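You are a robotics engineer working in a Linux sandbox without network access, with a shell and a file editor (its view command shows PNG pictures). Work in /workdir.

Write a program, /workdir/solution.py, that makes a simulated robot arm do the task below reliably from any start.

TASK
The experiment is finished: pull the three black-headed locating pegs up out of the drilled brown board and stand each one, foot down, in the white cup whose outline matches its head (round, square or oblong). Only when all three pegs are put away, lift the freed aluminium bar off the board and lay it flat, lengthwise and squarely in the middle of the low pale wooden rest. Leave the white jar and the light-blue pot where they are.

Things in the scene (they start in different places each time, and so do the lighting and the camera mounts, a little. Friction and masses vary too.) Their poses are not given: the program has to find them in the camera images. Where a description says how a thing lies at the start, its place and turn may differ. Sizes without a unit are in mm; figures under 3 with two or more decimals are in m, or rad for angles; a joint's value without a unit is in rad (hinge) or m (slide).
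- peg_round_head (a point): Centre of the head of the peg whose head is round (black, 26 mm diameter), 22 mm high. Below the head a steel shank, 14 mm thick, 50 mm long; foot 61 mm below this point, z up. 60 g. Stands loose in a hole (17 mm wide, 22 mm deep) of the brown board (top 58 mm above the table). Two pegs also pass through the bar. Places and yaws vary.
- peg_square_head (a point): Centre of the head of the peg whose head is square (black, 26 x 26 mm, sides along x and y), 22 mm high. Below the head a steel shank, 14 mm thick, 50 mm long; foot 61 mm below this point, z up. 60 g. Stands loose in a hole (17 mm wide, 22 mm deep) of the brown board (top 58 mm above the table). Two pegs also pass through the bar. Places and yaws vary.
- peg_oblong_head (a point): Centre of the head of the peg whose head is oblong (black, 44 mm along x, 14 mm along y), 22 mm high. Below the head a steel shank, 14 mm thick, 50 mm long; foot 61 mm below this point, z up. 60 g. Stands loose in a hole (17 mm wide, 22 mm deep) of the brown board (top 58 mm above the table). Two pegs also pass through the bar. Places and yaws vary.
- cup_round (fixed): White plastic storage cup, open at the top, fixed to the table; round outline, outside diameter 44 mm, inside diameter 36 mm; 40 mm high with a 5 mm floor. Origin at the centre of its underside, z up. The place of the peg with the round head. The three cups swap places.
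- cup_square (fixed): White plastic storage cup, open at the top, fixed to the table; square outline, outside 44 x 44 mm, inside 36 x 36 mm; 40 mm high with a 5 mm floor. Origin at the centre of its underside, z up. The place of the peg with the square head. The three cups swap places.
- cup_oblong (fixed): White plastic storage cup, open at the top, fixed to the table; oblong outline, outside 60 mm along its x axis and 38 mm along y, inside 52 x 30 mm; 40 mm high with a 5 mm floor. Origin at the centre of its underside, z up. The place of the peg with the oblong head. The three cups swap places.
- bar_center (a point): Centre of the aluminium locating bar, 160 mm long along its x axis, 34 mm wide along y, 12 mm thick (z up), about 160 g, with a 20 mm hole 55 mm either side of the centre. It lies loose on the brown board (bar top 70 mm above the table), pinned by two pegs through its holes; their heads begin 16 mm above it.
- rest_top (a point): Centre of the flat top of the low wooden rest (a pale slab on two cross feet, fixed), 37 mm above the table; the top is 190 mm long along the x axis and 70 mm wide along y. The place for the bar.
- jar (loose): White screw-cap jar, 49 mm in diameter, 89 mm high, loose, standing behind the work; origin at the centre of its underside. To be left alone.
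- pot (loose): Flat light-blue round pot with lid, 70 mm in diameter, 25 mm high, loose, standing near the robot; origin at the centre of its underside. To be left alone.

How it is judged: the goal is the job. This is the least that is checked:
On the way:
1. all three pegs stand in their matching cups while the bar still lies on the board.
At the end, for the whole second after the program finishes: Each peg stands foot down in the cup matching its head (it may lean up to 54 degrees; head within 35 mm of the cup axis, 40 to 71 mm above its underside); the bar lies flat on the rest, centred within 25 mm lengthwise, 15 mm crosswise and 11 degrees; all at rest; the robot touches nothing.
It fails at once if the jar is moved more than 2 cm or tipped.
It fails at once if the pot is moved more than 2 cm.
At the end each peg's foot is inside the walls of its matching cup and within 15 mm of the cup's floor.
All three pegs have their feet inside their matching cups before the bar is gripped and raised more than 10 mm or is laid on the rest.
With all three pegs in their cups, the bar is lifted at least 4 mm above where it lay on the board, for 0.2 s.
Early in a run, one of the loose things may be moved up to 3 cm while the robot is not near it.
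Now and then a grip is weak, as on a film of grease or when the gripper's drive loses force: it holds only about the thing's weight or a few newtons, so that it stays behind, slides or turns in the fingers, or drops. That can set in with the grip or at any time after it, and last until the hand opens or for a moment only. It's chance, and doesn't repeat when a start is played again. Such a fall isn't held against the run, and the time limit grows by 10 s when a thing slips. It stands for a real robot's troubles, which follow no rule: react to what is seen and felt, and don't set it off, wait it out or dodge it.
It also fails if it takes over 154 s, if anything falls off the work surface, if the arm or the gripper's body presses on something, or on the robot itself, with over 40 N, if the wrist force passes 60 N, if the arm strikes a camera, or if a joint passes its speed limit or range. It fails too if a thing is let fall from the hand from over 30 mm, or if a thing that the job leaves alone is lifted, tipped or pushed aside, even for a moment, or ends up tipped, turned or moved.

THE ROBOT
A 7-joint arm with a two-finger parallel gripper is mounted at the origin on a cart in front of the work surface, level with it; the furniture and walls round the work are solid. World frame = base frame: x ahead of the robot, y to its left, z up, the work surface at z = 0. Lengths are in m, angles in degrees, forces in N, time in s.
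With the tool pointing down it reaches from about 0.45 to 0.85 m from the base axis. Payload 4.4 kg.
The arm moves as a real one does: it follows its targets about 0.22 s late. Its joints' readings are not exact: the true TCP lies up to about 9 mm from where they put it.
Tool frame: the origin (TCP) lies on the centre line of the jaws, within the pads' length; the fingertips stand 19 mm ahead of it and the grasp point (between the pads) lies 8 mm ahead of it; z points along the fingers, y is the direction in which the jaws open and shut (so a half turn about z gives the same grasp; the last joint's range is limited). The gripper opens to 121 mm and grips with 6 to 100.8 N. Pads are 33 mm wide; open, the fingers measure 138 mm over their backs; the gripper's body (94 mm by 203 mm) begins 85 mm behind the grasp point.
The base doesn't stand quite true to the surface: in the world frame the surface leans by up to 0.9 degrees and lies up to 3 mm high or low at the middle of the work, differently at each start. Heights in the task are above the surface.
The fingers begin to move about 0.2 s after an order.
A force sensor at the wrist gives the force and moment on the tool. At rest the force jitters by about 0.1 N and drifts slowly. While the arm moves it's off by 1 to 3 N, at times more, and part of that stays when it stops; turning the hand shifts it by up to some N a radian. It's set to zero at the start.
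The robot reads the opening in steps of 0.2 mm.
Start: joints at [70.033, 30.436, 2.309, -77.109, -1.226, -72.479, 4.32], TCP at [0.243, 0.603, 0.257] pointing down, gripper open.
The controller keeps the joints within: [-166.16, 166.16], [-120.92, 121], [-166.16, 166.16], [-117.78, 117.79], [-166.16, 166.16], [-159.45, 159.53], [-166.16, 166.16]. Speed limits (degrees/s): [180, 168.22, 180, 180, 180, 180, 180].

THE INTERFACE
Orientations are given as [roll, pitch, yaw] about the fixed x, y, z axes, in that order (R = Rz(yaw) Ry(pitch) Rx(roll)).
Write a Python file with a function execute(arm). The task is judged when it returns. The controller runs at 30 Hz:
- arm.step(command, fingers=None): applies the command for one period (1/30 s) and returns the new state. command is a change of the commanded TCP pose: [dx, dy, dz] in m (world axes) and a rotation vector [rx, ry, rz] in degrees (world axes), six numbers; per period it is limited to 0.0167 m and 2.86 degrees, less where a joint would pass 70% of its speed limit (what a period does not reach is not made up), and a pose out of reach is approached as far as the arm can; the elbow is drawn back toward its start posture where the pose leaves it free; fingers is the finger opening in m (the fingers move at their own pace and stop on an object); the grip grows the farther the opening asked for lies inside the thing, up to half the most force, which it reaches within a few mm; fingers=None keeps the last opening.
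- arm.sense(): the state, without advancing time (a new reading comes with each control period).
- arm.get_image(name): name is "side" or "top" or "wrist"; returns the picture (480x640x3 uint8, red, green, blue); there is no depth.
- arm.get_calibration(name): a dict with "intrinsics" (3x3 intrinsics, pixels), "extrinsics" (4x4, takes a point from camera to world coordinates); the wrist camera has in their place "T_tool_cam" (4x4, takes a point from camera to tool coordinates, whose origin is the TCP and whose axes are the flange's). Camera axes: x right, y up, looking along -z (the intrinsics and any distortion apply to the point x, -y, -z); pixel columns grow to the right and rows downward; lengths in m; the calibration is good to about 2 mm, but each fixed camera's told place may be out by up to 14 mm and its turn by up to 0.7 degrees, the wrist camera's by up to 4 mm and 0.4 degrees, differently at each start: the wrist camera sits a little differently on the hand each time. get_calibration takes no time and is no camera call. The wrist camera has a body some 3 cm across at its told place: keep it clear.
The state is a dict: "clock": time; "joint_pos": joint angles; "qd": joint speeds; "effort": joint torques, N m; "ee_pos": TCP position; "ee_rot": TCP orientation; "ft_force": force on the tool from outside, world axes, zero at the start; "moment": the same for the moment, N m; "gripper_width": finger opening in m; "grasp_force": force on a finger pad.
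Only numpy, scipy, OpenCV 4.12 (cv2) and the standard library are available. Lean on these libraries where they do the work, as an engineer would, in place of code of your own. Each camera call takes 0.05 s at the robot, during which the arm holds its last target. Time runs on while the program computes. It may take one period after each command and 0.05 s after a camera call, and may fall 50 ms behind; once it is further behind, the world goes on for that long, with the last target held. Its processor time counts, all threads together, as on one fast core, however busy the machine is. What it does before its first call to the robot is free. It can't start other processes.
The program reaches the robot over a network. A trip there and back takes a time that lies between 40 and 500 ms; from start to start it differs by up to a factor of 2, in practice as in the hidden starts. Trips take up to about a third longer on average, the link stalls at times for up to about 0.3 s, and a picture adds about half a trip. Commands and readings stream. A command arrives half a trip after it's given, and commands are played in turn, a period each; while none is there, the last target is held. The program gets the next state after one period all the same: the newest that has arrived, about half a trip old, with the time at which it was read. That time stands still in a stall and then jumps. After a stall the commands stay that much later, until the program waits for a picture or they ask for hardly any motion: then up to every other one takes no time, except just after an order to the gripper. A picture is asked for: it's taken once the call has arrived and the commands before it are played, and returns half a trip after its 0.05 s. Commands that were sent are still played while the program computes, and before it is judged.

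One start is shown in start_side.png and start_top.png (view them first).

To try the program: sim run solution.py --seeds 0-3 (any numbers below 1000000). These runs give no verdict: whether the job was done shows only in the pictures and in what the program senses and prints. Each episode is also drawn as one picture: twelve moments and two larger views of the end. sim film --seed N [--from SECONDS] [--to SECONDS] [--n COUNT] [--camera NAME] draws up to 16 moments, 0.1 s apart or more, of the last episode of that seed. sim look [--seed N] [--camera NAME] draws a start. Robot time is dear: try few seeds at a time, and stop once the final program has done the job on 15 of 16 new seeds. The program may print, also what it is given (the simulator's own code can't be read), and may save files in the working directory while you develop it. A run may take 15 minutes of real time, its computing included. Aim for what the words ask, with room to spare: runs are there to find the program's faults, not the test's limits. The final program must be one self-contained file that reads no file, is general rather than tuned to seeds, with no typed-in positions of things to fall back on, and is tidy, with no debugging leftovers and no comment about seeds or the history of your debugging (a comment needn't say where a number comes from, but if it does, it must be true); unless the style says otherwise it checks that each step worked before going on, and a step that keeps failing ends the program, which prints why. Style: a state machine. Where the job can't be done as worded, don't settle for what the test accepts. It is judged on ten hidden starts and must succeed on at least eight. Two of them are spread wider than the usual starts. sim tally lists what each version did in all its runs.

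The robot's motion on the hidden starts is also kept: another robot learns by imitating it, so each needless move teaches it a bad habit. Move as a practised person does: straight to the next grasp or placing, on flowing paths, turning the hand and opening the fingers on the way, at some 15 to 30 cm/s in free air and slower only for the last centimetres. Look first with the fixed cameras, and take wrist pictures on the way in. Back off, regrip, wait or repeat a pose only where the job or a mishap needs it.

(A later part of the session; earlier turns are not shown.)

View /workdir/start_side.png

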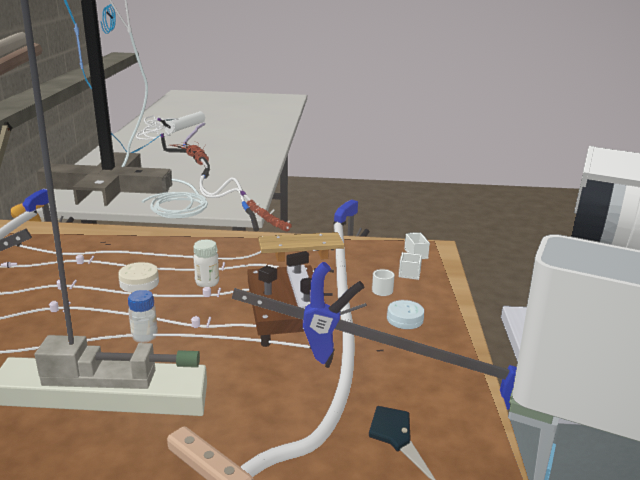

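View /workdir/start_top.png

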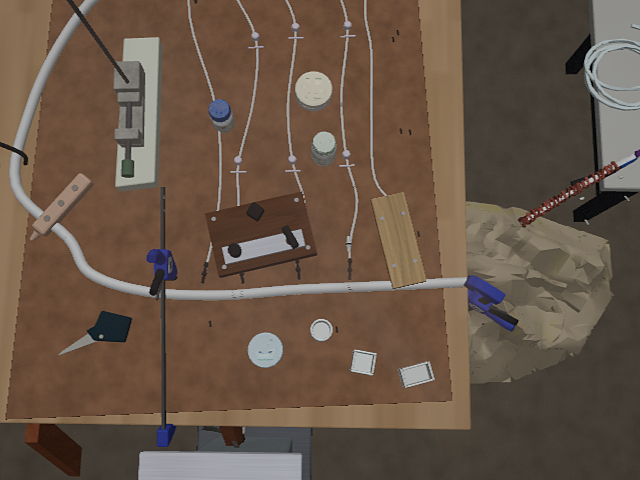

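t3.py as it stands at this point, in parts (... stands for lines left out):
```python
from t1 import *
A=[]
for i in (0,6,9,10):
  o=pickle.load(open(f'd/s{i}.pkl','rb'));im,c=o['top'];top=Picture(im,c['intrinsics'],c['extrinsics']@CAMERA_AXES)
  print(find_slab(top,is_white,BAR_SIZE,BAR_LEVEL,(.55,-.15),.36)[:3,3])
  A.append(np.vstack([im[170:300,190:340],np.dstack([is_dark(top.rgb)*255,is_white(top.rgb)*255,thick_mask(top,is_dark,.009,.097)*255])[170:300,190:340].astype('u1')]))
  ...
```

```bash
cd /workdir; python3 - <<'E'
from ed import *
e=Ed()
e.r("heading(way) + 20 * DEG","heading(way) - 10 * DEG")
e.r("TOUCH_LEAD = 0.002","TOUCH_LEAD = 0.0022")
e.r("self.gap = self.learned_gap = SET_DOWN_GAP","self.gap = self.learned_gap = CUP_GAP")
e.between("SET_DOWN_GAP = 0.005","\n\n\nclass Job","# Feeling for the support begins this far above its measured height; each touch in a cup refines the second.\nSET_DOWN_GAP, CUP_GAP = 0.005, 0.0035")
e.r("self.put_pose(-0.003)[Z, 3]","self.put_pose(-0.0015)[Z, 3]")
e.r("self.held_width - 0.0006","self.held_width - 0.002")
e.r('''@ robot.tool)
        self.count_try()
''','''@ robot.tool)
        if self.thing is None:
            raise Failure("the way to the board is blocked")
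        self.count_try()
''')
e.r("def bar_grasps(bar):","def bar_grasps(bar, room):");e.r("BAR_SIZE[1] + FINGER_ROOM","BAR_SIZE[1] + room")
e.r("grasps, ways = bar_grasps(thing), [(scene.rest, bar_places, np.inf)]","grasps = bar_grasps(thing, RELEASE_ROOM if self.fallen else FINGER_ROOM)\n            ways = [(scene.rest, bar_places, np.inf)]")
e.r("def thick_mask(picture, colour, thickness, level):","def thick_mask(picture, colour, thickness, level, operation=cv2.MORPH_OPEN):")
e.r("mask, cv2.MORPH_OPEN, cv2.getS","mask, operation, cv2.getS")
e.between("    mask = thick_mask(picture, colour, thickness, level)\n","            blobs.append",'''    cores = thick_mask(picture, colour, thickness, level, cv2.MORPH_ERODE)  # eroding parts patches that touch
    blobs = []
    for contour in cv2.findContours(cores, cv2.RETR_LIST, cv2.CHAIN_APPROX_SIMPLE)[0]:
        centre, sides, angle = cv2.minAreaRect(picture.on_level(contour[:, 0], level)[:, :2].astype(np.float32))
        if 0.006 <= max(sides) <= longest - thickness:
''')
e.r("find_blobs(top, is_white, CUP_RIM / 2, 0.03, 0.075)","find_blobs(top, is_neutral, CUP_RIM / 2, 0.03, 0.08)")
e.s=e.s.replace("(X, Y, YAW), ","ON_SURFACE, ")
e.save()
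E
cat > t16.py <<'E'
from t5 import *
for i in range(12):
    o=pickle.load(open(f'd/s{i}.pkl','rb'));ref=None;out=[]
    for g in((1,1,1),(.65,)*3,(1.4,)*3,(1.06,1,.94),(.92,1,1.08)):
        o2={k:((v[0]*np.array(g)).clip(0,255).astype('u1'),v[1]) if k!='s' else v for k,v in o.items()};j=Job(Arm(o2))
        try:
            j.survey();p=np.array([t.position for t in j.scene.things]+[j.robot.mount[:3,3]]);ref=p if ref is None else ref;d=np.linalg.norm(p-ref,axis=1);out.append('%.1f(%d) h%.2f'%(d.max()*1e3,d.argmax(),j.scene.clutter.max()))
        except Failure as f:out.append(str(f))
    print(i,out,[c.position[:2]*100 for c in j.scene.cups.values()] if j.scene else '')
E
python3 t16.py; grep -v '#DBG' dev.py > solution.py; awk 'length>120{print FNR": "$0}' solution.py; wc -l solution.py; sed -n '/- the scene$/,/- planning$/p' solution.py
```

```bash
cd /workdir; sed -n '/- planning$/,/- the job$/p' solution.py
```

```bash
cd /workdir; sed -n '/- the job$/,$p' solution.py
```

```text
0 ['0.0(0) h0.21', '0.2(6) h0.21', '0.2(8) h0.21', '0.4(2) h0.21', '302.2(1) h0.21'] [array([ 30.5, -31.7]), array([ 41.1, -16.5]), array([ 39.5, -37.3])]
1 ['0.0(0) h0.21', 'only 1 pegs are to be seen', '0.1(8) h0.21', '0.6(4) h0.21', '0.4(3) h0.21'] [array([ 33.3, -39.2]), array([ 39.7, -31. ]), array([ 38.8, -14.8])]
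2 ['0.0(0) h0.21', 'only 1 pegs are to be seen', '0.2(7) h0.21', '2.3(2) h0.21', '0.4(6) h0.21'] [array([ 33.5, -34.7]), array([ 43.1, -37.4]), array([ 40.7, -15. ])]
3 ['0.0(0) h0.21', 'only 2 pegs are to be seen', '0.1(6) h0.21', '0.5(3) h0.21', '136.3(1) h0.21'] [array([ 30.5, -31.9]), array([ 40.6, -40.6]), array([ 38.5, -27.2])]
4 ['0.0(0) h0.21', 'only 2 pegs are to be seen', '0.3(4) h0.21', '0.9(9) h0.21', 'the rest is not to be seen'] 
5 ['0.0(0) h0.21', 'only 1 pegs are to be seen', '0.9(5) h0.21', '1.1(5) h0.21', 'the rest is not to be seen'] 
6 ['0.0(0) h0.21', 'only 1 pegs are to be seen', '0.6(2) h0.21', '0.8(2) h0.21', '70.0(1) h0.21'] [array([ 37.9, -18.6]), array([ 39.6, -30.2]), array([ 28.7, -32.5])]
7 ['0.0(0) h0.21', 'only 1 pegs are to be seen', '0.4(7) h0.21', '0.4(9) h0.21', '0.6(2) h0.21'] [array([ 33.4, -30.1]), array([ 40. , -36.3]), array([ 32.1, -38.8])]
8 ['0.0(0) h0.21', '2.0(2) h0.21', '0.6(5) h0.21', '1.1(9) h0.21', 'the rest is not to be seen'] 
9 ['0.0(0) h0.21', 'only 1 pegs are to be seen', '0.2(9) h0.21', '1.4(9) h0.21', '0.7(4) h0.21'] [array([ 32.8, -30.1]), array([ 42. , -38.2]), array([ 42.7, -28.7])]
10 ['0.0(0) h0.21', '0.2(6) h0.21', '0.2(3) h0.21', '0.4(9) h0.21', '0.5(3) h0.21'] [array([ 36. , -22.9]), array([ 29.3, -33.1]), array([ 39. , -32.9])]
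11 ['0.0(0) h0.21', 'only 2 pegs are to be seen', '0.7(8) h0.21', '0.4(2) h0.21', '0.2(5) h0.21'] [array([ 33.4, -41.3]), array([ 35.7, -20.4]), array([ 33.6, -32. ])]
878:                  (HEADS[shape], head_angles, -0.012, 1.0), (SHANK, all_round, -0.034, 1.5), (SHANK, all_round, -0.052, 3.0)]
895:                         awkward = cost + abs(slant) + 3 * abs(jaw @ down) + 2 * (width > 0.03) + 60 * (FINGER_ROOM - room)
1110:             return np.any([np.all(np.abs(local[..., :2]) < np.divide(size, 2) + 0.006, axis=-1) & (local[..., Z] < -0.02)
1253:         """Choose the grasp and the placing. A peg lying too awkwardly to go straight to its cup goes to the rest first."""
1407 solution.py
# ---------------------------------------------------------------- the scene

class Scene:
    """Where the things are believed to be, and a map of how high everything stands."""

    MAP_RADIUS, MAP_PITCH = 0.48, 0.003

    def __init__(self, top, side):
        self.centre = top.on_level([top.intrinsics[:2, 2]], 0)[0]
        self.bar = Thing("bar", [BAR], is_neutral, find_slab(top, is_white, BAR_SIZE, BAR_LEVEL, self.centre, 0.3))
        self.rest = Thing("rest", [REST], is_pale_wood,
                          find_slab(top, lambda rgb: rgb[..., 1] * is_warm(rgb), REST_SIZE, REST_TOP, self.centre, 0.3))
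        for thing in (self.bar, self.rest):
            thing.pose, score = fit(thing, [top], ON_SURFACE, (5, 2))
            if score < 0.4:
                raise Failure(f"the {thing.name} is not to be seen")
        self.board = Thing("board", [BOARD], is_dark_wood,
                           find_slab(top, lambda rgb: -rgb[..., 0] * is_warm(rgb), BOARD_SIZE, BOARD_TOP,
                                     self.bar.position, 0.05, [heading(self.bar.pose[:, X])]))
        self.board.pose, _ = fit(self.board, [top], ON_SURFACE, (8, 3))
        heads = [blob for blob in find_blobs(top, is_dark, HEAD_LEVEL, 0.009, 0.06) if span(blob, self.bar.pose) < 0.11]
        cups = [blob for blob in find_blobs(top, is_neutral, CUP_RIM / 2, 0.03, 0.08) if span(blob, pose()) < FAR_REACH]
        self.pegs = tell_shapes_apart(top, heads, HEADS, is_dark, "peg")
        self.cups = tell_shapes_apart(top, cups, CUPS, is_neutral, "cup")
        for peg in self.pegs.values():
            peg.parts.append(SHANK)
        self.things = [self.board, self.rest, self.bar, *self.cups.values(), *self.pegs.values()]
        self.clutter = self._map_clutter(top, side)

    def _map_clutter(self, top, side):
        """Heights of the tubes, pots, jars and clamps, judged from their colour and bulk.

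        A clamp is a blue patch with the slim dark parts joined to it; the side camera tells if it stands tall.
        """
        def covers(mask, level, picture=top):
            pixels = picture.project(ground_grid(self.centre, self.MAP_RADIUS, self.MAP_PITCH, level))
            return cv2.remap(mask.astype(np.uint8), pixels.astype(np.float32), None, cv2.INTER_NEAREST) > 0

        for thing in self.things:
            top.hide(thing.corners())
        tubes, bulky = thick_mask(top, is_white, 0.014, 0), thick_mask(top, is_white, 0.04, 0)
        blue = is_clamp_blue(top.rgb)
        floor = cv2.dilate(thick_mask(top, is_dark, 0.04, 0), None, iterations=3) > 0
        clamps = blue | (thick_mask(top, is_dark, 0.004, 0) > 0) & ~floor
        raised = covers(clamps, 0.13)
        labels = cv2.connectedComponents(cv2.dilate(raised.astype(np.uint8), None))[1]
        blue_from_side = cv2.dilate(is_clamp_blue(side.rgb).astype(np.uint8), None, iterations=12)
        tall = raised & np.isin(labels, labels[covers(blue, 0.16) & covers(blue_from_side, 0.16, side)])
        layers = [(0.025, covers(tubes, 0.02)), (0.06, covers(blue, 0.04)),
                  (0.095, covers(bulky, 0.01) & covers(bulky, 0.08)),
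                  (0.15, tall), (0.21, tall & covers(clamps, 0.19))]
        return np.max([height * cells for height, cells in layers], axis=0).astype(np.float32)

    def shift(self, offset):
        self.centre = self.centre + offset
        for thing in self.things:
            thing.pose = pose(offset) @ thing.pose

    def register(self, picture, least_score):
        """Shift the whole scene to where a wrist picture shows the pegs and the bar; False if it is unclear."""
        pegs = [replace(peg, parts=[peg.parts[0], SHANK_ABOVE_BOARD]) for peg in self.pegs.values()]

        def moved(offset):
            return [replace(peg, pose=pose(offset) @ peg.pose) for peg in pegs]

        offsets = [blob[:3, 3] - peg.position for blob in find_blobs(picture, is_dark, HEAD_LEVEL, 0.009, 0.07)
                   for peg in pegs if span(blob, peg.pose) < 0.06]
        rough = max(offsets, key=lambda offset: sum(likeness(peg, picture) for peg in moved(offset)), default=UP * 0)
        fits = [fit(peg, [picture], (X, Y), (8, 3)) for peg in moved(rough)]
        if np.median([score for _, score in fits]) < least_score:
            return False
        self.shift(np.median([frame[:3, 3] - peg.position for (frame, _), peg in zip(fits, pegs)], axis=0))
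        for (frame, _), peg in zip(fits, pegs):
            picture.hide(apply(frame, peg.parts[0]))
        frame, score = fit(self.bar, [picture], (X, Y, Z, YAW), (6, 3, 2))
        if score > 0.6 and np.linalg.norm(frame[:3, 3] - self.bar.position) < 0.018:
            self.shift(frame[:3, 3] - self.bar.position - UP * BAR_GLARE)
        return True

    def view_of(self, thing, level, picture):
        """A copy of the picture in which whatever could hide the thing at that level is masked."""
        view = copy(picture)
        view.hidden = picture.hidden.copy()
        for peg in self.pegs.values():
            if peg is not thing:
                view.hide(apply(peg.pose, 1.15 * peg.parts[0]))
                view.hide(apply(peg.pose, SHANK_ABOVE_BOARD))
        for slab in (self.board, self.rest):
            if slab.position[Z] > level + 0.008:
                view.hide(slab.corners())
        return view

    def locate(self, thing, shape, picture, near):
        """Pose and score of a fallen peg or bar (shape None), and the ways in which that pose is in doubt.

        A pose lying flat on a known surface is preferred to one propped up on something.
        """
        surfaces = (self.centre[Z], self.rest.position[Z], self.board.position[Z])
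        open_view, tries = self.view_of(thing, np.inf, picture), []
        for surface in surfaces:
            view = self.view_of(thing, surface, picture)
            if shape:
                attitudes = [(surface + level, tilt, spin) for level, tilt, spin in LYING[shape]]
                tries += [(peg_guesses(view, pixel, attitudes), view, ON_SURFACE) for pixel in dark_spots(view, near)]
            else:
                guess = find_slab(view, is_white, BAR_SIZE, surface + BAR_HALF_THICK, near, 0.16)
                tries += [([guess], view, ON_SURFACE), ([guess], open_view, ANY_WAY)]
        if shape:
            attitudes = list(product((0.025, 0.06), (15, 45, 70, 105, 135), (0, 90) if shape == "oblong" else (0,)))
            tries += [(peg_guesses(picture, pixel, attitudes), open_view, ANY_WAY)
                      for pixel in dark_spots(open_view, near)]
        heights, results = self.heights(without=thing), [(thing.pose, 0.0, ANY_WAY)]
        for guesses, view, free in tries:
            frame, score = best_fit(thing, guesses, [view], free)
            body = apply(frame, thing.body())
            lowest, ground = body[:, Z].min(), heights(body)
            if free is ANY_WAY:
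                supported = (body[:, Z] - ground).min() < 0.012
            else:
                supported = min(abs(lowest - self.centre[Z]), abs(lowest - np.median(ground))) < 0.013
            if supported:
                results.append((frame, score, free))
        return max(results, key=lambda result: result[1] * (0.72 if result[2] is ANY_WAY else 1.0))

    def heights(self, without=None):
        """A function that gives the height of whatever stands under (or just beside) each point."""
        def cells(points):
            return np.rint((points[..., :2] - self.centre[:2] + self.MAP_RADIUS) / self.MAP_PITCH).astype(np.int32)

        def under(points):
            index = np.clip(cells(points), 0, len(grid) - 1)
            return grid[index[..., 1], index[..., 0]]

        grid = self.clutter + np.float32(self.centre[2])
        solids = [apply(thing.pose, part) for thing in self.things if thing is not without for part in thing.parts]
        for corners in sorted(solids, key=lambda solid: solid[:, Z].max()):
            cv2.fillConvexPoly(grid, cv2.convexHull(cells(corners)), corners[:, Z].max())
        grid = cv2.dilate(grid, None)
        return under


def clearance(heights, frames, points):
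    """Least height of the points above the scene, for a pose or for each of a stack of poses."""
    placed = apply(frames, points)
    return (placed[..., Z] - heights(placed)).min(axis=-1)


# ---------------------------------------------------------------- the robot

PERIOD = 1 / 30
EXPOSURE, ARM_LAG = 0.05, 0.22
FAR_REACH, NEAR_REACH = 0.85, 0.43
FINGERTIP, WIDE_OPEN = 0.019, 0.12
FREE_SPEED, NEAR_SPEED, LOOK_SPEED, TOUCH_SPEED = 0.28, 0.085, 0.075, 0.02
ACCELERATION = 0.7
TURN_RADIUS = 0.21  # a turn of the hand takes as long as its arc at this radius would
BUMP_FORCE, TOUCH_FORCE, FIRM_SQUEEZE = 15.0, 2.0, 35.0
TOUCH_LEAD = 0.0022

LINKS = np.array([(0, 0, 0.287), (0, 0.0826, 0), (0, 0, 0.521), (0, -0.0704, 0),
                  (0, 0, 0.4), (0, -0.0504, 0), (0, 0, 0.3568)])
JOINT_AXES = np.array([(0, 0, 1), (0, 1, 0), (0, 0, 1), (0, -1, 0), (0, 0, 1), (0, -1, 0), (0, 0, 1)], float)
JOINT_LIMITS = np.array([166, 120, 166, 117, 166, 159, 166]) * DEG

# Gripper body, the bracket on its back, the camera and the wrist, each with a margin round it.
HAND_BODY = np.vstack([lattice((-0.05, 0.05), (-0.107, 0.107), (-0.07, -0.07)),
                       lattice((-0.05, 0.05), (-0.107, 0.107), (-0.2, -0.1), pitch=0.05),
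                       lattice((-0.09, -0.06), (-0.025, 0.025), (-0.115, -0.085), pitch=0.03),
                       lattice((0.06, 0.095), (-0.04, 0.0), (-0.21, -0.17), pitch=0.02),
                       lattice((-0.07, 0.07), (-0.14, 0.14), (-0.36, -0.36), pitch=0.05)])
BODY_EDGE = np.array([(0.0355, 0, -0.109)])  # the wrist camera sees nothing but the body below this point


def pads(opening):
    return [apply(pose((0, side * (opening / 2 + 0.0011), 0)), box(0.0305, 0.0029, -0.0393, 0.0158))
            for side in (1, -1)]


def fingers(opening):
    return [np.array([(x, side * (opening / 2 + share * thickness), z)
                      for x in (-0.0165, 0, 0.0165) for share in (0, 1)
                      for thickness, z in ((0.0085, FINGERTIP), (0.011, 0), (0.015, -0.03), (0.02, -0.06))])
            for side in (1, -1)]


def jaw_space(opening):
    """Points on the open fingers and in the space between them."""
    return np.vstack(fingers(0) + fingers(opening / 2) + fingers(opening))


def kinematics(joints):
    """Pose of the tool and the arm's Jacobian."""
    frame, origins, axes = pose(), [], []
    for link, axis, angle in zip(LINKS, JOINT_AXES, joints):
        frame = frame @ pose(link, turn(axis * angle))
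        origins.append(frame[:3, 3])
        axes.append(frame[:3, :3] @ axis)
    jacobian = np.hstack([np.cross(axes, frame[:3, 3] - origins), axes]).T
    return frame @ np.diag([-1.0, -1.0, 1.0, 1.0]), jacobian


def joints_after(joints, path):
    """Joint angles at the end of the path, or None if the arm cannot follow it.

    The elbow may seem to pass its limit a little, which the controller makes up for by swinging it.
    """
    limits = JOINT_LIMITS - np.array([8, 8, 8, -9, 8, 8, 8]) * DEG
    limits = np.maximum(limits, np.abs(joints) + 2 * DEG)
    for target in [*path[::4], path[-1], path[-1]]:
        frame, jacobian = kinematics(joints)
        error = difference(frame, target)
        jacobian[:, 2] = 0
        joints = joints + np.linalg.solve(jacobian.T @ jacobian + 1e-4 * np.eye(7), jacobian.T @ error)
        if np.any(np.abs(joints) > limits) or abs(joints[5]) < 12 * DEG or abs(joints[3]) < 20 * DEG:
            return None
    return joints if np.linalg.norm(error) < 0.005 else None


def pointing_down(position, yaw):
    return pose(position, turn(UP * yaw) @ np.diag([1.0, -1.0, -1.0]))


class Bump(Exception):
    """The hand met something where the way should have been free."""


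class Slip(Exception):
    """The fingers no longer hold what they held."""


class Robot:
    """Smooth guarded motion, the fingers and the cameras."""

    def __init__(self, arm):
        self.arm = arm
        self.state = arm.sense()
        self.target = self.tool
        self.speed = 0.0
        self.held_width = None
        self.picture_times = []
        calibration = arm.get_calibration("wrist")
        self.intrinsics, self.mount = calibration["intrinsics"], calibration["T_tool_cam"] @ CAMERA_AXES

    @property
    def tool(self):
        return pose(self.state["ee_pos"], Rotation.from_euler("xyz", self.state["ee_rot"], degrees=True).as_matrix())

    @property
    def joints(self):
        return self.state["joint_pos"] * DEG

    @property
    def opening(self):
        return self.state["gripper_width"]

    @property
    def force(self):
        return self.state["ft_force"]

    @property
    def squeeze(self):
        return self.state["grasp_force"]

    def fixed_picture(self, name):
        calibration = self.arm.get_calibration(name)
        asked = self.arm.sense()["clock"]
        image = self.arm.get_image(name)
        self.picture_times.append(self.arm.sense()["clock"] - asked)
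        return Picture(image, calibration["intrinsics"], calibration["extrinsics"] @ CAMERA_AXES)

    def calibrate_wrist_camera(self):
        """Correct the camera's place on the hand from where it sees the finger pads."""
        picture = self.wrist_view(self.arm.get_image("wrist"), pose(), [])
        frame, score = fit(Thing("pads", pads(self.opening), is_pad_blue, pose()), [picture], (X, Y, Z), (14, 8, 4, 2))
        if score < 0.5:
            raise Failure("the wrist camera does not see the finger pads")
        self.mount = np.linalg.inv(frame) @ self.mount

    def wrist_view(self, image, tool, in_front):
        """A wrist picture in which the gripper's body and the given parts (tool frame) are masked."""
        picture = Picture(image, self.intrinsics, tool @ self.mount)
        for part in in_front:
            picture.hide(apply(tool, part))
        picture.hidden[int(picture.project(apply(tool, BODY_EDGE))[0, 1]):] = 1
        return picture

    def wrist_picture(self):
        """A picture taken without stopping, and the tool's pose at that moment.

        If the link stalled while the arm moved, that moment is in doubt and the picture is taken again.
        """
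        for _ in range(3):
            before = self.arm.sense()
            image = self.arm.get_image("wrist")
            self.state = self.arm.sense()
            while self.state["clock"] < before["clock"] + EXPOSURE:
                self.step()
            self.picture_times.append(self.state["clock"] - before["clock"])
            on_time = abs(self.picture_times[-1] - np.median(self.picture_times)) < 0.075
            if on_time or np.linalg.norm(self.state["ee_pos"] - before["ee_pos"]) < 0.006:
                break
        way_back = self.picture_times[-1] / 4
        moment = max(self.state["clock"] - EXPOSURE - way_back, before["clock"])
        track = CubicHermiteSpline(*([before[key], self.state[key]] for key in ("clock", "joint_pos", "qd")))
        tool = kinematics(track(moment) * DEG)[0]
        return self.wrist_view(image, tool, fingers((before["gripper_width"] + self.opening) / 2)), tool

    def step(self, target=None, opening=None):
        change = np.zeros(6) if target is None else difference(self.target, target)
        self.state = self.arm.step(np.r_[change[:3], change[3:] / DEG], opening)
        self.target = nudged(self.target, change)
        if self.held_width and self.opening < self.held_width - 0.002 and self.squeeze < 1:
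            self.held_width = None
            raise Slip

    def wait(self, seconds, until=lambda: False):
        self.speed = 0.0
        for _ in range(round(seconds / PERIOD)):
            if until():
                return True
            self.step()
        return until()

    def follow(self, path, speeds, end_speed=0.0, opening=lambda: None, abort=lambda: False):
        """Run along the poses, no faster at each than its speed, with bounded acceleration; False if aborted."""
        rotations = Rotation.from_matrix(path[:, :3, :3])
        lengths = 1e-6 + np.maximum(np.linalg.norm(np.diff(path[:, :3, 3], axis=0), axis=1),
                                    TURN_RADIUS * (rotations[1:] * rotations[:-1].inv()).magnitude())
        run = np.r_[0, np.cumsum(lengths)]
        caps = np.r_[self.speed, speeds[1:]]
        caps[run >= run[-1] - end_speed * ARM_LAG] = end_speed  # so that the arm itself has slowed by the end
        pace = np.sqrt((caps ** 2 + 2 * ACCELERATION * np.abs(run[:, None] - run)).min(axis=1)) + 1e-3
        times = np.r_[0, np.cumsum(2 * lengths / (pace[1:] + pace[:-1]))]
        ticks = np.linspace(0, times[-1], int(np.ceil(times[-1] / PERIOD)) + 1)[1:]
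        positions = make_interp_spline(times, path[:, :3, 3], k=1)(ticks)
        calm = self.force
        for position, rotation in zip(positions, Slerp(times, rotations)(ticks).as_matrix()):
            self.step(pose(position, rotation), opening())
            if np.linalg.norm(self.force) > np.linalg.norm(calm) + BUMP_FORCE:
                raise Bump
            if abort():
                return False
        self.speed = end_speed
        return True

    def go_straight(self, goal, speed=NEAR_SPEED):
        change = difference(self.target, goal)
        path = np.array([nudged(self.target, change * share) for share in np.linspace(0, 1, 50)])
        self.follow(path, np.full(len(path), speed))

    def slide(self, offset, speed=NEAR_SPEED):
        self.go_straight(pose(offset) @ self.target, speed)

    def snap_to(self, goal):
        """Take back, as fast as the controller allows, travel that the arm has not made yet."""
        change = difference(self.target, goal)
        count = 1 + int(max(np.linalg.norm(change[:3]) / 0.01, np.linalg.norm(change[3:]) / (2 * DEG)))
        for _ in range(count):
            self.step(nudged(self.target, change / count))
        self.speed = 0.0

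    def let_go(self, opening):
        self.held_width = None
        self.step(opening=opening)

    def touch_down(self, lowest):
        """Sink until something bears the load; False if the TCP gets to the lowest height first.

        The arm is stiff and answers late, so the target is never let get far below the measured pose.
        """
        forces = [self.force[Z]]
        for count in range(round(5 / PERIOD)):
            lead = self.tool[Z, 3] - self.target[Z, 3]
            if count * PERIOD > 1 and lead > 2 * TOUCH_LEAD:
                self.resync()
            self.step(pose(-UP * np.clip(TOUCH_LEAD - lead, 0.00003, TOUCH_SPEED * PERIOD)) @ self.target)
            if self.force[Z] > np.median(forces) + TOUCH_FORCE + 300 * lead:  # the sensor errs more at speed
                self.step(pose(UP * min(self.tool[Z, 3] - self.target[Z, 3], 0.015)) @ self.target)
                return True
            if self.tool[Z, 3] < lowest:
                break
            forces.append(self.force[Z])
        return False

    def resync(self):
        """At rest, forget any commanded travel that the controller dropped."""
        error = difference(self.target, self.tool)
        if np.linalg.norm(error[:3]) > 0.002 or np.linalg.norm(error[3:]) > DEG:
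            self.target = self.tool


# ---------------------------------------------------------------- planning
```

```text
# ---------------------------------------------------------------- planning

PATH_MARGIN = 0.012
FINGER_ROOM, RELEASE_ROOM = 0.034, 0.02


@dataclass
class Route:
    """Poses from start to goal with their speeds; the last straight stretch begins at index entry."""
    path: np.ndarray
    speeds: np.ndarray
    entry: int


def plan_route(heights, start, goal, points, loaded, lead_in=0.006):
    """Straight out of the start, along the lowest smooth arc that clears the scene, straight into the goal.

    A loaded hand leaves and arrives vertically, an empty one along its fingers.
    """
    def way_out(frame, gap):
        direction = UP if loaded else -frame[:3, Z]
        length = np.clip((gap - clearance(heights, frame, points)) / max(direction[Z], 0.5), 0.002, 0.08)
        return direction, frame[:3, 3] + direction * length

    (out, first), (back, last) = way_out(start, 0.006), way_out(goal, lead_in)
    shares, straight = np.linspace(0, 1, 48), 12
    turns = Rotation.from_rotvec(ease(shares)[:, None] * turn_between(start, goal)).as_matrix()
    arc = np.tile(np.eye(4), (len(shares), 1, 1))
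    arc[:, :3, :3] = turns @ start[:3, :3]
    everything = np.vstack([points, HAND_BODY])
    least = min(0.035, np.linalg.norm(last - first) / 4)
    climb = last[Z] - first[Z]
    in_the_open = clearance(heights, start, everything) > 0.025
    onset = (last - first) * (0.4, 0.4, 0) if in_the_open else out * least
    for bulge in np.arange(0, 0.2, 0.015):
        controls = [first, first + onset + out * (bulge + max(climb, 0)),
                    last + back * (least * (not in_the_open) + bulge + max(-climb, 0) * 0.9), last]
        arc[:, :3, 3] = BPoly(np.array(controls)[:, None], [0, 1])(shares)
        gaps = clearance(heights, arc, everything)
        aside = [np.linalg.norm(arc[:, :2, 3] - end[:2], axis=1) for end in (first, last)]
        if np.all(gaps + 0.001 >= np.minimum(np.minimum(gaps[0] + aside[0] / 3, gaps[-1] + aside[1] / 3), PATH_MARGIN)):
            break
    leave = [pose(p, start[:3, :3]) for p in np.linspace(start[:3, 3], first, straight, endpoint=False)]
    arrive = [pose(p, goal[:3, :3]) for p in np.linspace(last, goal[:3, 3], straight + 1)[1:]]
    tangents = np.gradient(arc[:, :3, 3], axis=0)
    radii = np.linalg.norm(tangents, axis=1) / (np.linalg.norm(np.gradient(unit(tangents), axis=0), axis=1) + 1e-9)
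    speeds = np.pad(np.clip(np.sqrt(1.5 * ACCELERATION * radii), NEAR_SPEED, FREE_SPEED), straight,
                    constant_values=NEAR_SPEED)
    return Route(np.array([*leave, *arc, *arrive]), speeds, straight + len(arc) - 1)


@dataclass(eq=False)
class Grasp:
    """A tool pose in the thing's frame, the thing's width there, the opening to come with, and how awkward it is."""
    frame: np.ndarray
    width: float
    opening: float
    cost: float = 0.0


def tool_pose(position, jaw, along):
    return pose(position, np.column_stack([np.cross(jaw, along), jaw, along]))


def bar_grasps(bar, room):
    """Across the middle, with the fingertips 3 mm short of its underside."""
    along = -UP * np.sign(bar.pose[Z, Z])
    position = along * (BAR_HALF_THICK - 0.003 - FINGERTIP)
    return [Grasp(tool_pose(position, (0, side, 0), along), BAR_SIZE[1], BAR_SIZE[1] + room) for side in (1, -1)]


def peg_grasps(peg, shape, heights):
    """A standing peg is taken by the head from above; a fallen one also aslant, or by the shank."""
    down = peg.pose[:3, :3].T @ -UP
    standing = down[Z] < -0.95
    sides, all_round = np.arange(4) * np.pi / 2, heading(down) + np.arange(0, 360, 30 if standing else 15) * DEG
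    head_angles = all_round if shape == "round" else sides
    holds = [(HEADS[shape], head_angles, 0.005, 0.0)]  # part, jaw directions, place along the peg, cost
    if not standing:
        holds = [(HEADS[shape], head_angles, 0.01, 0.0), (HEADS[shape], head_angles, 0.003, 0.5),
                 (HEADS[shape], head_angles, -0.012, 1.0), (SHANK, all_round, -0.034, 1.5), (SHANK, all_round, -0.052, 3.0)]
    grasps = []
    for part, angles, station, cost in holds:
        for jaw in np.c_[np.cos(angles), np.sin(angles), np.zeros(len(angles))]:
            if abs(jaw @ down) > 0.4:
                continue
            width = np.ptp(part @ jaw)
            plumb = unit(down - jaw * (jaw @ down))
            to_foot = np.arctan2(np.cross(plumb, -UP) @ jaw, plumb @ -UP)
            limits = (45,) if standing else (-20, 0, 15, 25, 35, 45) if station > 0 else (-20, 0, 20)
            for slant in {np.sign(to_foot) * min(abs(to_foot), limit * DEG) for limit in limits}:
                frame = tool_pose(UP * station, jaw, turn(jaw * slant) @ plumb)
                for room in (FINGER_ROOM, RELEASE_ROOM, 0.011):
                    tips = np.vstack(fingers(width + 0.002) + fingers(width + room))
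                    lifted = pose(-down * max(0.0, 0.0025 - clearance(heights, peg.pose @ frame, tips))) @ frame
                    past_middle = (apply(lifted, tips) @ down).max() - min(station, 0) * down[Z]
                    if past_middle > (0.002 if part is SHANK or shape == "round" else (part @ down).min() + 0.008):
                        awkward = cost + abs(slant) + 3 * abs(jaw @ down) + 2 * (width > 0.03) + 60 * (FINGER_ROOM - room)
                        grasps.append(Grasp(lifted, width, width + room, awkward))
                        break
    return grasps


def bar_places(bar, rest, grasp):
    """Poses of the bar in the frame of the rest, each with a cost."""
    flip = turn((np.pi * (grasp.frame[Z, Z] > 0), 0, 0))
    return [(pose(UP * BAR_HALF_THICK, turn(UP * yaw) @ flip), 0.0) for yaw in (0, np.pi)]


def peg_places(peg, cup, grasp):
    """Poses of a peg in the frame of its cup, each with a cost.

    It is set down upright, unless the cup is very near the robot or the hand would have to lie too flat.
    """
    hand = -grasp.frame[:3, Z]
    tilt = np.arccos(min(hand[Z], 1))
    lowest_tip = apply(grasp.frame, np.vstack(fingers(grasp.width)))[:, Z].min() + PEG_FOOT + CUP_FLOOR
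    if tilt > 85 * DEG or lowest_tip < CUP_RIM + 0.006:
        return []
    lean = np.clip(tilt - 55 * DEG, 0, 15 * DEG)
    outward = cup.pose[:3, :3].T @ unit(cup.position * (1, 1, 0))
    spare_elbow = turn(np.cross(UP, outward) * max(0, NEAR_REACH - span(cup.pose, pose())) / LINKS[-1, Z] * (lean == 0))
    pivot = (CUP_RIM - CUP_FLOOR) / 2
    places = []
    for yaw in np.arange(0, 360, 15) * DEG:
        rotation = spare_elbow @ turn(UP * yaw) @ turn(unit(np.cross(hand, UP)) * lean)
        frame = pose(UP * (CUP_FLOOR + pivot), rotation) @ pose(UP * (PEG_FOOT - pivot))
        places.append((frame, 4 * tilt ** 2 + 8 * np.sign(lean) * abs(rotation[Y, Z]) * (peg.name == "oblong peg")))
    return places


def lying_places(peg, rest, grasp):
    """Poses of a fallen peg laid on the rest, where there is room to take it by the head, each with a cost."""
    up = unit(-grasp.frame[:3, Z] * (1, 1, 0))
    flat = np.array([UP, np.cross(up, UP), up])
    lowest = (np.vstack([*peg.parts, apply(grasp.frame, np.vstack(fingers(grasp.width)))]) @ up).min()
    return [(pose(rotation=turn(UP * yaw)) @ pose((0.02, 0, -lowest), flat),
             1 + unit(rest.position) @ rest.pose[:3, :3] @ turn(UP * yaw)[:, X])
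            for yaw in np.array([0, 30, 150, 180, 210, 330]) * DEG]


def plan_transfer(robot, scene, thing, home, grasps, places, most_crowding=np.inf):
    """The grasp and the pose at home that need the least turning and keep the hand clear and the home in view.

    None if the arm can make none of them.
    """
    heights = scene.heights(without=thing)
    back = unit((thing.position - home.position) * (1, 1, 0)) * 0.055 + UP * 0.06
    blank = np.zeros((480, 640, 1), np.uint8)
    options = []
    for grasp in grasps:
        pick = thing.pose @ grasp.frame
        cost = grasp.cost + np.linalg.norm(turn_between(robot.target, pick)) / 2
        cramped, choices = crowding(heights, pick), places(thing, home, grasp)
        if cramped > most_crowding or not choices:
            continue
        frames, costs = (np.array(column) for column in zip(*choices))
        puts = home.pose @ frames @ grasp.frame
        costs += cost + cramped + crowding(heights, puts)
        costs += Rotation.from_matrix(puts[:, :3, :3] @ pick[:3, :3].T).magnitude()
        load = [apply(np.linalg.inv(grasp.frame), part) for part in thing.parts]
        view = robot.wrist_view(blank, pose(), fingers(grasp.width) + load)
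        seen = view.shows(view.project(apply(np.linalg.inv(pose(back) @ puts), home.corners()))).mean(axis=1)
        costs += 4 * (1 - seen) * (home is not scene.rest)
        options += [(total, grasp, frame) for total, frame in zip(costs, frames)]
    at_pick = {}
    for total, grasp, frame in sorted(options, key=lambda option: option[0]):
        pick, put = thing.pose @ grasp.frame, home.pose @ frame @ grasp.frame
        tips = np.vstack(fingers(grasp.width))
        if grasp not in at_pick:
            at_pick[grasp] = joints_after(robot.joints, plan_route(heights, robot.tool, pick, tips, False).path)
        joints = at_pick[grasp]
        if joints is not None and joints_after(joints, plan_route(heights, pick, put, tips, True).path) is not None:
            return grasp, frame
    return None


def crowding(heights, frames):
    """Cost of the hand's body reaching into what stands around, for a pose or a stack of poses."""
    placed = apply(frames, HAND_BODY)
    return 1.5 * np.sqrt((placed[..., Z] < heights(placed)).sum(axis=-1))


# ---------------------------------------------------------------- the job
```

```text
# ---------------------------------------------------------------- the job

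MOST_TRIES = 8
# Feeling for the support begins this far above its measured height; each touch in a cup refines the second.
SET_DOWN_GAP, CUP_GAP = 0.005, 0.0035


class Job:
    """The state machine: each state is a method that does one step, checks it and returns the next state."""

    def __init__(self, arm):
        self.robot = Robot(arm)
        self.scene = None
        self.waiting = []  # shapes of the pegs not yet begun
        self.shape = self.thing = self.home = None  # the present errand; shape is None for the bar
        self.grasp = self.place = self.in_hand = None
        self.tries = 0
        self.fallen = self.touched = False
        self.gap = self.learned_gap = CUP_GAP
        self.sag = 0.0  # how much lower than thought the load may hang

    def run(self):
        state = self.survey
        while state:
            try:
                state = state()
            except Slip:
                print(f"The {self.thing.name} slipped out of the fingers.")
                state = self.search
            except Bump:
                print(f"The hand met something in state {state.__name__}.")
                state = self.give_way

    def survey(self):
        """Find everything from above, and the wrist camera's true place on the hand."""
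        self.robot.calibrate_wrist_camera()
        self.scene = Scene(self.robot.fixed_picture("top"), self.robot.fixed_picture("side"))
        self.waiting = list(self.scene.pegs)
        return self.fly_in

    def fly_in(self):
        """Cross the clutter towards the board, and tie the top camera's findings to the arm with a wrist picture."""
        robot, scene = self.robot, self.scene
        start = robot.target
        way = unit((scene.bar.position - start[:3, 3]) * (1, 1, 0))
        end = np.r_[(scene.bar.position - way * 0.07)[:2], max(start[Z, 3], scene.clutter.max() + 0.05)]
        change = difference(start, pointing_down(end, heading(way) - 10 * DEG))
        path = np.array([nudged(start, np.r_[change[:3] * share, change[3:] * ease(share)])
                         for share in np.linspace(0, 1, 80)])
        robot.follow(path, np.full(len(path), FREE_SPEED), LOOK_SPEED, lambda: 0.026 + FINGER_ROOM)
        for least_score in (0.65, 0.5, 0.4):  # a blurred picture is followed by sharper ones as the arm slows
            if scene.register(robot.wrist_picture()[0], least_score):
                return self.choose
        raise Failure("the wrist camera does not find the pegs where the top camera saw them")

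    def choose(self):
        """Take the peg nearest the cups next, so that none is carried past another; the bar comes last."""
        scene = self.scene
        self.tries, self.fallen = 0, False
        if self.waiting:
            self.shape = min(self.waiting, key=lambda shape: sum(span(scene.pegs[shape].pose, cup.pose)
                                                                 for cup in scene.cups.values()))
            self.waiting.remove(self.shape)
            self.thing, self.home = scene.pegs[self.shape], scene.cups[self.shape]
        elif self.thing is not scene.bar:
            self.shape, self.thing, self.home = None, scene.bar, scene.rest
        else:
            return self.withdraw
        return self.reach

    def reach(self):
        """Bring the open fingers round the thing, correcting the aim from a picture taken on the way in."""
        robot, scene, thing = self.robot, self.scene, self.thing
        self.count_try()
        self.gap = self.learned_gap if self.shape and not self.fallen else SET_DOWN_GAP
        self.plan()
        opening = self.grasp.opening
        jaws = jaw_space(opening if self.fallen else max(opening, robot.opening))
        route = plan_route(scene.heights(), robot.target, thing.pose @ self.grasp.frame, jaws, False, lead_in=0.022)
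        look = route.entry + 3
        robot.follow(route.path[:look + 1], route.speeds[:look + 1], NEAR_SPEED,
                     lambda: opening if span(robot.target, route.path[0]) > 0.01 or self.tries > 1 else None)
        picture = self.picture_of_thing()
        frame, score = fit_nearby(self.seen_part(), picture)
        if score < 0.45:
            return self.search
        if self.shape and not self.fallen and self.tries == 1:
            scene.shift(frame[:3, 3] - thing.position)
        self.relocate(frame)
        if not self.shape and not self.fallen:
            # The bar's apparent width is a second measure of its height, as good as the first.
            change = difference(thing.pose, pose(-UP * BAR_GLARE) @ fit(thing, [picture], (X, Y, Z), (3, 2))[0])
            thing.pose = nudged(thing.pose, np.clip(change / 2, -0.004, 0.004))
        goal = thing.pose @ self.grasp.frame
        if self.fallen:
            self.finish_route(route, look, pose(UP * 0.004) @ goal, TOUCH_SPEED)
            if robot.touch_down(goal[Z, 3] + TOUCH_LEAD):
                robot.slide(UP * 0.0015)
        else:
            self.finish_route(route, look, goal)
        return self.grip

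    def grip(self):
        """Close the fingers, see meanwhile how the thing sits between them, and check the hold."""
        robot, width = self.robot, self.grasp.width
        robot.step(opening=width - 0.005)
        robot.wait(0.2)
        frame, score = fit(self.seen_part(), [self.picture_of_thing()], (X, Y), (10, 4, 2))
        if score > 0.5:
            self.relocate(frame)
        firm = robot.wait(1.0, lambda: robot.squeeze > FIRM_SQUEEZE and robot.opening < width + 0.002)
        if not firm or robot.opening < width - 0.003:
            print(f"No firm hold on the {self.thing.name}.")
            return self.regrip
        robot.held_width = robot.opening
        robot.resync()
        self.in_hand = np.linalg.inv(robot.tool) @ self.thing.pose
        self.in_hand[Y, 3] = self.sag = 0.0
        return self.pull_out if self.fallen else self.carry

    def pull_out(self):
        """If a fallen thing lies partly under the board or the rest, draw it out sideways by the shortest free way."""
        robot, scene, start = self.robot, self.scene, pose(UP * 0.001) @ self.robot.target
        body, tips = apply(self.in_hand, self.thing.body()), np.vstack(fingers(robot.opening))
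        heights = scene.heights(without=self.thing)

        def covered(frames):
            points = apply(frames, body)
            beneath = [apply(np.linalg.inv(slab.pose), points) for slab in (scene.board, scene.rest)]
            return np.any([np.all(np.abs(local[..., :2]) < np.divide(size, 2) + 0.006, axis=-1) & (local[..., Z] < -0.02)
                           for local, size in zip(beneath, (BOARD_SIZE, REST_SIZE))], axis=0)

        def trouble(change):
            frames = np.array([nudged(start, change * share) for share in np.linspace(0.1, 1, 8)])
            points, finger_points = apply(frames, body), apply(frames, tips)
            rubs = ((points[..., Z] < heights(points) - 0.008) & ~covered(frames)).sum()
            knocks = (finger_points[..., Z] < heights(finger_points) - 0.005).sum()
            return rubs + 3 * knocks + 200 * np.linalg.norm(change[:2]) + 5 * abs(change[YAW])

        if covered(start).any() and self.thing.corners()[:, Z].max() < scene.board.position[Z] - 0.008:
            changes = [np.r_[offset, 0, 0, yaw * DEG] for yaw in range(-90, 91, 15)
                       for offset in lattice((-0.048, 0.048), (-0.048, 0.048), (0, 0), pitch=0.008)
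                       if abs(robot.joints[-1] - yaw * DEG) < JOINT_LIMITS[-1] - 8 * DEG]
            ways = [change for change in changes if not covered(nudged(start, change)).any()]
            if not ways:
                raise Failure(f"the {self.thing.name} cannot be drawn out from where it fell")
            way = min(ways, key=trouble)
            robot.go_straight(nudged(start, way), NEAR_SPEED / 2)
        return self.carry

    def regrip(self):
        """Open the hand where it is, and close it again if the thing is still between the fingers."""
        robot, opening = self.robot, self.grasp.width + RELEASE_ROOM
        self.count_try()
        robot.let_go(opening)
        robot.wait(1.0, lambda: robot.opening > opening - 0.002)
        picture, tool = robot.wrist_picture()
        frame, score = fit(self.seen_part(), [picture], ON_SURFACE, (12, 6, 3, 2))
        if score < 0.5:
            return self.search
        self.relocate(frame)
        goal = self.thing.pose @ self.grasp.frame
        goal[Z, 3] = robot.target[Z, 3]
        if span(goal, tool) > 0.0015 or np.linalg.norm(turn_between(tool, goal)) > 5 * DEG:
            robot.go_straight(goal)
        return self.grip

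    def carry(self):
        """Lift the thing clear and take it towards its home, measuring both on the way in."""
        robot, start = self.robot, self.robot.target
        route = self.route_home(self.put_pose(self.gap + self.sag))
        look_from = 0.09 if self.home is self.scene.rest else 0.033
        far = [index for index, frame in enumerate(route.path) if span(frame, route.path[-1]) > look_from]
        look = max(far, default=route.entry)

        def fading():
            return robot.squeeze < FIRM_SQUEEZE and robot.target[Z, 3] < start[Z, 3] + 0.024 \
                and span(robot.target, start) < 0.015

        if not robot.follow(route.path[:look + 1], route.speeds[:look + 1], LOOK_SPEED, abort=fading):
            print(f"The grip on the {self.thing.name} is fading; putting it back.")
            robot.let_go(self.grasp.width + RELEASE_ROOM)
            robot.snap_to(start)
            return self.regrip
        picture, tool = robot.wrist_picture()
        if self.measure_load(picture, tool):
            return self.line_up
        if not (self.measure_home(picture, tool, 0.72) or self.measure_home(*robot.wrist_picture())):
            return self.line_up
        self.lower(route, look)
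        return self.set_down

    def line_up(self):
        """The load has shifted or its home was not seen: stand off, measure both at rest, and go in again."""
        robot = self.robot
        for aside in ((-0.06, 0), (-0.04, 0.06), (-0.04, -0.06)):
            goal = self.put_pose(0.07)
            self.travel(self.route_home(pose(turn(UP * heading(goal[:, X])) @ (*aside, 0)) @ goal))
            picture, tool = robot.wrist_picture()
            self.measure_load(picture, tool)
            if self.measure_home(picture, tool):
                self.lower(self.route_home(self.put_pose(self.gap + self.sag)), 0)
                return self.set_down
        raise Failure(f"the wrist camera does not find the {self.home.name}")

    def set_down(self):
        """Feel for the support, but not so deep that the fingertips could reach a cup's rim."""
        robot = self.robot
        self.touched = robot.touch_down(self.put_pose(-0.0015)[Z, 3])
        gap = robot.tool[Z, 3] - self.put_pose(0)[Z, 3]
        if gap > 0.025:
            raise Bump
        if self.touched and not self.fallen:
            self.learned_gap = np.clip((self.learned_gap + 2 * gap) / 3 + 0.0005, 0.002, 0.008)
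        return self.release

    def release(self):
        """Open the hand and see that the thing stays where it belongs."""
        robot, thing = self.robot, self.thing
        width = robot.opening
        thing.pose = robot.tool @ self.in_hand
        robot.let_go(width + RELEASE_ROOM)
        if not robot.wait(2.0, lambda: robot.opening > width + 0.002):
            raise Failure("the fingers do not open")
        picture, _ = robot.wrist_picture()
        frame, score = fit(thing, [picture], ON_SURFACE, (10, 5, 3))
        robot.resync()
        in_place = score > (0.35 if self.touched else 0.6) and self.is_home(frame)
        return self.choose if in_place else self.search

    def withdraw(self):
        self.robot.slide(UP * 0.06, FREE_SPEED)
        print("Done: the pegs stand in their cups and the bar lies on the rest.")

    def give_way(self):
        """Back off from an unexpected contact and measure again."""
        robot = self.robot
        robot.snap_to(pose(unit(robot.force) * 0.002) @ robot.tool)
        if self.thing is None:
            raise Failure("the way to the board is blocked")
        self.count_try()
        if robot.held_width:
            robot.step(opening=self.grasp.width - 0.005)
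        robot.wait(0.4)
        robot.slide(UP * 0.02)
        return self.line_up if robot.held_width else self.search

    def search(self):
        """Find a thing that is not where it should be: first where it was last seen, then all round."""
        robot, thing = self.robot, self.thing
        spot, yaw = robot.tool[:3, 3], heading(np.cross(UP, robot.target[:3, Y]))
        robot.let_go(self.grasp.width + FINGER_ROOM)
        robot.wait(0.5)
        robot.resync()
        if self.still_there(robot.wrist_picture()[0]):
            return self.choose if self.is_home(thing.pose) else self.reach
        for aside in ((0, 0), (0.12, -0.04), (-0.14, 0.08), (-0.14, -0.12), (0.25, 0.05)):
            near = spot + turn(UP * yaw) @ (*aside, 0)
            picture = self.look_at(near, yaw, (-0.07, 0.03, 0.2))
            if self.still_there(picture) or self.find_fallen(picture, near, yaw):
                return self.choose if self.is_home(thing.pose) else self.reach
        raise Failure(f"the {thing.name} is nowhere to be seen")

    def still_there(self, picture):
        """Whether a peg is about where, and just as, it was last seen."""
        frame, score = fit_nearby(self.seen_part(), self.scene.view_of(self.thing, self.thing.position[Z], picture))
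        found = self.shape and score > 0.7 and picture.shows(picture.project(self.thing.corners())).mean() > 0.7
        if found:
            self.relocate(frame)
        return found

    def plan(self):
        """Choose the grasp and the placing. A peg lying too awkwardly to go straight to its cup goes to the rest first."""
        robot, scene, thing = self.robot, self.scene, self.thing
        if self.shape:
            grasps = peg_grasps(thing, self.shape, scene.heights(without=thing))
            ways = [(scene.cups[self.shape], peg_places, 1.6 if self.fallen else np.inf)]
            if thing.pose[Z, Z] < 0.9:
                ways.append((scene.rest, lying_places, 4.0))
        else:
            grasps = bar_grasps(thing, RELEASE_ROOM if self.fallen else FINGER_ROOM)
            ways = [(scene.rest, bar_places, np.inf)]
        for self.home, places, most_crowding in ways:
            transfer = plan_transfer(robot, scene, thing, self.home, grasps, places, most_crowding)
            if transfer:
                self.grasp, self.place = transfer
                return
        raise Failure(f"the {thing.name} lies where the hand cannot get at it")

    def find_fallen(self, first, near, yaw):
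        """If the first picture seems to show the thing near the spot, make sure with a second, closer one."""
        scene, thing = self.scene, self.thing
        frame, score, free = scene.locate(thing, self.shape, first, near)
        if score < 0.45:
            return False
        point = frame[:3, 3]
        if free is ON_SURFACE:
            second = self.look_at(point + 0.04 * unit(point - scene.board.position), yaw, (-0.06, 0, 0.15))
            frame, score, free = scene.locate(thing, self.shape, second, point)
        else:
            side = np.sign((point - first.camera[:3, 3]) @ turn(UP * yaw)[:, Y])
            second = self.look_at(point, yaw, (-0.06, 0.07 * side, 0.16))
        if free is ANY_WAY:
            sight = unit(frame[:3, 3] - first.camera[:3, 3])
            guesses = [pose(sight * depth) @ frame for depth in np.linspace(-0.04, 0.04, 7)]
            frame, score = best_fit(thing, guesses, [scene.view_of(thing, np.inf, p) for p in (first, second)], free)
        if score > 0.5:
            thing.pose, self.fallen = frame, True
        return score > 0.5

    def look_at(self, point, yaw, stand_off):
        """Take a picture at rest with the empty hand pointing down, offset from the point along its own heading."""
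        robot, heights = self.robot, self.scene.heights()
        position = point * (1, 1, 0) + turn(UP * yaw) @ stand_off
        radius = np.hypot(*position[:2])
        position[:2] *= np.clip(radius, NEAR_REACH, FAR_REACH - 0.05) / radius
        yaw = heading(position) + np.clip(wrap(yaw - heading(position)), -145 * DEG, 145 * DEG)
        goal, jaws = pointing_down(position, yaw), jaw_space(robot.opening)
        goal[Z, 3] += max(0, 0.02 - clearance(heights, goal, np.vstack([jaws, HAND_BODY])))
        self.travel(plan_route(heights, robot.target, goal, jaws, False))
        return robot.wrist_picture()[0]

    def picture_of_thing(self):
        return self.scene.view_of(self.thing, self.thing.position[Z], self.robot.wrist_picture()[0])

    def measure_load(self, picture, tool):
        """True if the thing is seen to have slid or turned in the fingers; its place in the hand is then updated."""
        view = self.robot.wrist_view(picture.rgb, pose(), [])
        for finger in fingers(self.robot.opening + 0.003):
            view.hide(finger)
        load = replace(self.thing, pose=self.in_hand)
        # A peg that hangs straight can only slide; the bar, or a peg that was picked up lying, can also turn.
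        hanging = self.shape and not self.fallen
        free, pitches = ((Z,), [0]) if hanging else ((Z, PITCH), [-45, -30, -15, 0, 15, 30, 45])
        down = tool[:3, :3].T @ -UP
        frame, score = fit(load, [view], (Z,), (4, 2))
        trials = [replace(load, pose=nudged(self.in_hand, np.r_[down * drop, 0, pitch * DEG, 0]))
                  for drop in ((0.007, 0.014, 0.021) if self.shape else (0,)) for pitch in pitches]
        other, other_score = fit(max(trials, key=lambda trial: likeness(trial, view)), [view], free, (6, 3, 2))
        if other_score > score + (0.05 if hanging else 0.2):
            frame = other
        change = difference(self.in_hand, frame)
        if self.robot.squeeze < 1 and (max(score, other_score) < 0.15 or change[Z] > 0.03):
            raise Slip
        if abs(change[PITCH]) < 10 * DEG and (change[Z] < 0.007 or not self.shape):
            self.sag = np.clip(change[Z] - 0.002, 0, 0.005)
            return False
        print(f"The {load.name} has shifted in the fingers.")
        self.in_hand, self.sag = frame, 0.003
        return True

    def measure_home(self, picture, tool, least_score=0.55):
        """Refine the place of the cup or rest; False if it is not seen clearly and at a likely height."""
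        home = self.home
        for part in self.thing.parts:
            picture.hide(apply(tool @ self.in_hand, part))
        level, _ = fit(home, [picture], ON_SURFACE, (16, 8))
        scaled, score = fit(replace(home, pose=level), [picture], (X, Y, Z, YAW), (5, 3))
        if score < least_score or abs(scaled[Z, 3] - level[Z, 3]) > 0.02:
            return False
        # Its apparent size tells its height only a little better than the level of the board does.
        sight = picture.camera[:3, 3] - scaled[:3, 3]
        position = scaled[:3, 3] + sight / sight[Z] * 0.4 * (level[Z, 3] - scaled[Z, 3])
        home.pose = pose(position, (home.pose if self.shape else scaled)[:3, :3])
        return True

    def is_home(self, frame):
        """Whether the thing, at this pose, is finally put away."""
        home = self.scene.cups[self.shape] if self.shape else self.scene.rest
        local = np.linalg.inv(home.pose) @ frame
        if self.shape:
            foot = local @ (0, 0, -PEG_FOOT, 1)
            return local[Z, Z] > 0.6 and foot[Z] < 0.022 and np.all(np.abs(foot[:2]) < home.parts[0].max(axis=0)[:2])
        return (np.all(np.abs(local[:3, 3] - UP * BAR_HALF_THICK) < (0.012, 0.007, 0.012))
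                and abs(local[X, X]) > np.cos(5 * DEG) and abs(local[Z, Z]) > 0.9)

    def count_try(self):
        self.tries += 1
        if self.tries > MOST_TRIES:
            raise Failure(f"the {self.thing.name} is still not put away after {MOST_TRIES} tries")

    def seen_part(self):
        """The thing as the camera sees it: a peg in the board shows only part of its shank."""
        if self.fallen or not self.shape:
            return self.thing
        return replace(self.thing, parts=[HEADS[self.shape], SHANK_ABOVE_BOARD])

    def relocate(self, frame):
        """Take over a fitted pose, all but the meaningless spin of a standing round peg."""
        spinning = self.shape == "round" and frame[Z, Z] > 0.97
        self.thing.pose = pose(frame[:3, 3], self.thing.pose[:3, :3]) if spinning else frame

    def route_home(self, goal):
        points = np.vstack([*fingers(self.robot.opening), apply(self.in_hand, self.thing.body())])
        return plan_route(self.scene.heights(without=self.thing), self.robot.target, goal, points, True, 0.016)

    def travel(self, route):
        self.robot.follow(route.path, route.speeds)
        self.robot.wait(0.35)

    def lower(self, route, index):
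        """Finish the route just above the support, easing the grip so that the thing would slide rather than jam."""
        robot = self.robot
        goal, eased = self.put_pose(self.gap + self.sag), min(robot.opening, self.grasp.width - 0.0002) - 0.00018

        def opening():
            return eased if np.linalg.norm(robot.target[:3, 3] - goal[:3, 3]) < 0.016 else None

        self.finish_route(route, index, goal, TOUCH_SPEED, opening)

    def put_pose(self, gap):
        return pose(UP * gap) @ self.home.pose @ self.place @ np.linalg.inv(self.in_hand)

    def finish_route(self, route, index, goal, end_speed=0.0, opening=lambda: None):
        """Go on along the route from the index, bending it smoothly to a corrected goal."""
        change = difference(route.path[-1], goal)
        rest = route.path[index:]
        shares = ease(np.arange(len(rest)) / max(route.entry - index, 6))
        self.robot.follow(np.array([nudged(frame, change * share) for frame, share in zip(rest, shares)]),
                          route.speeds[index:], end_speed, opening)


def execute(arm):
    try:
        Job(arm).run()
    except Failure as failure:
        print(f"Stopped: {failure}.")
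```

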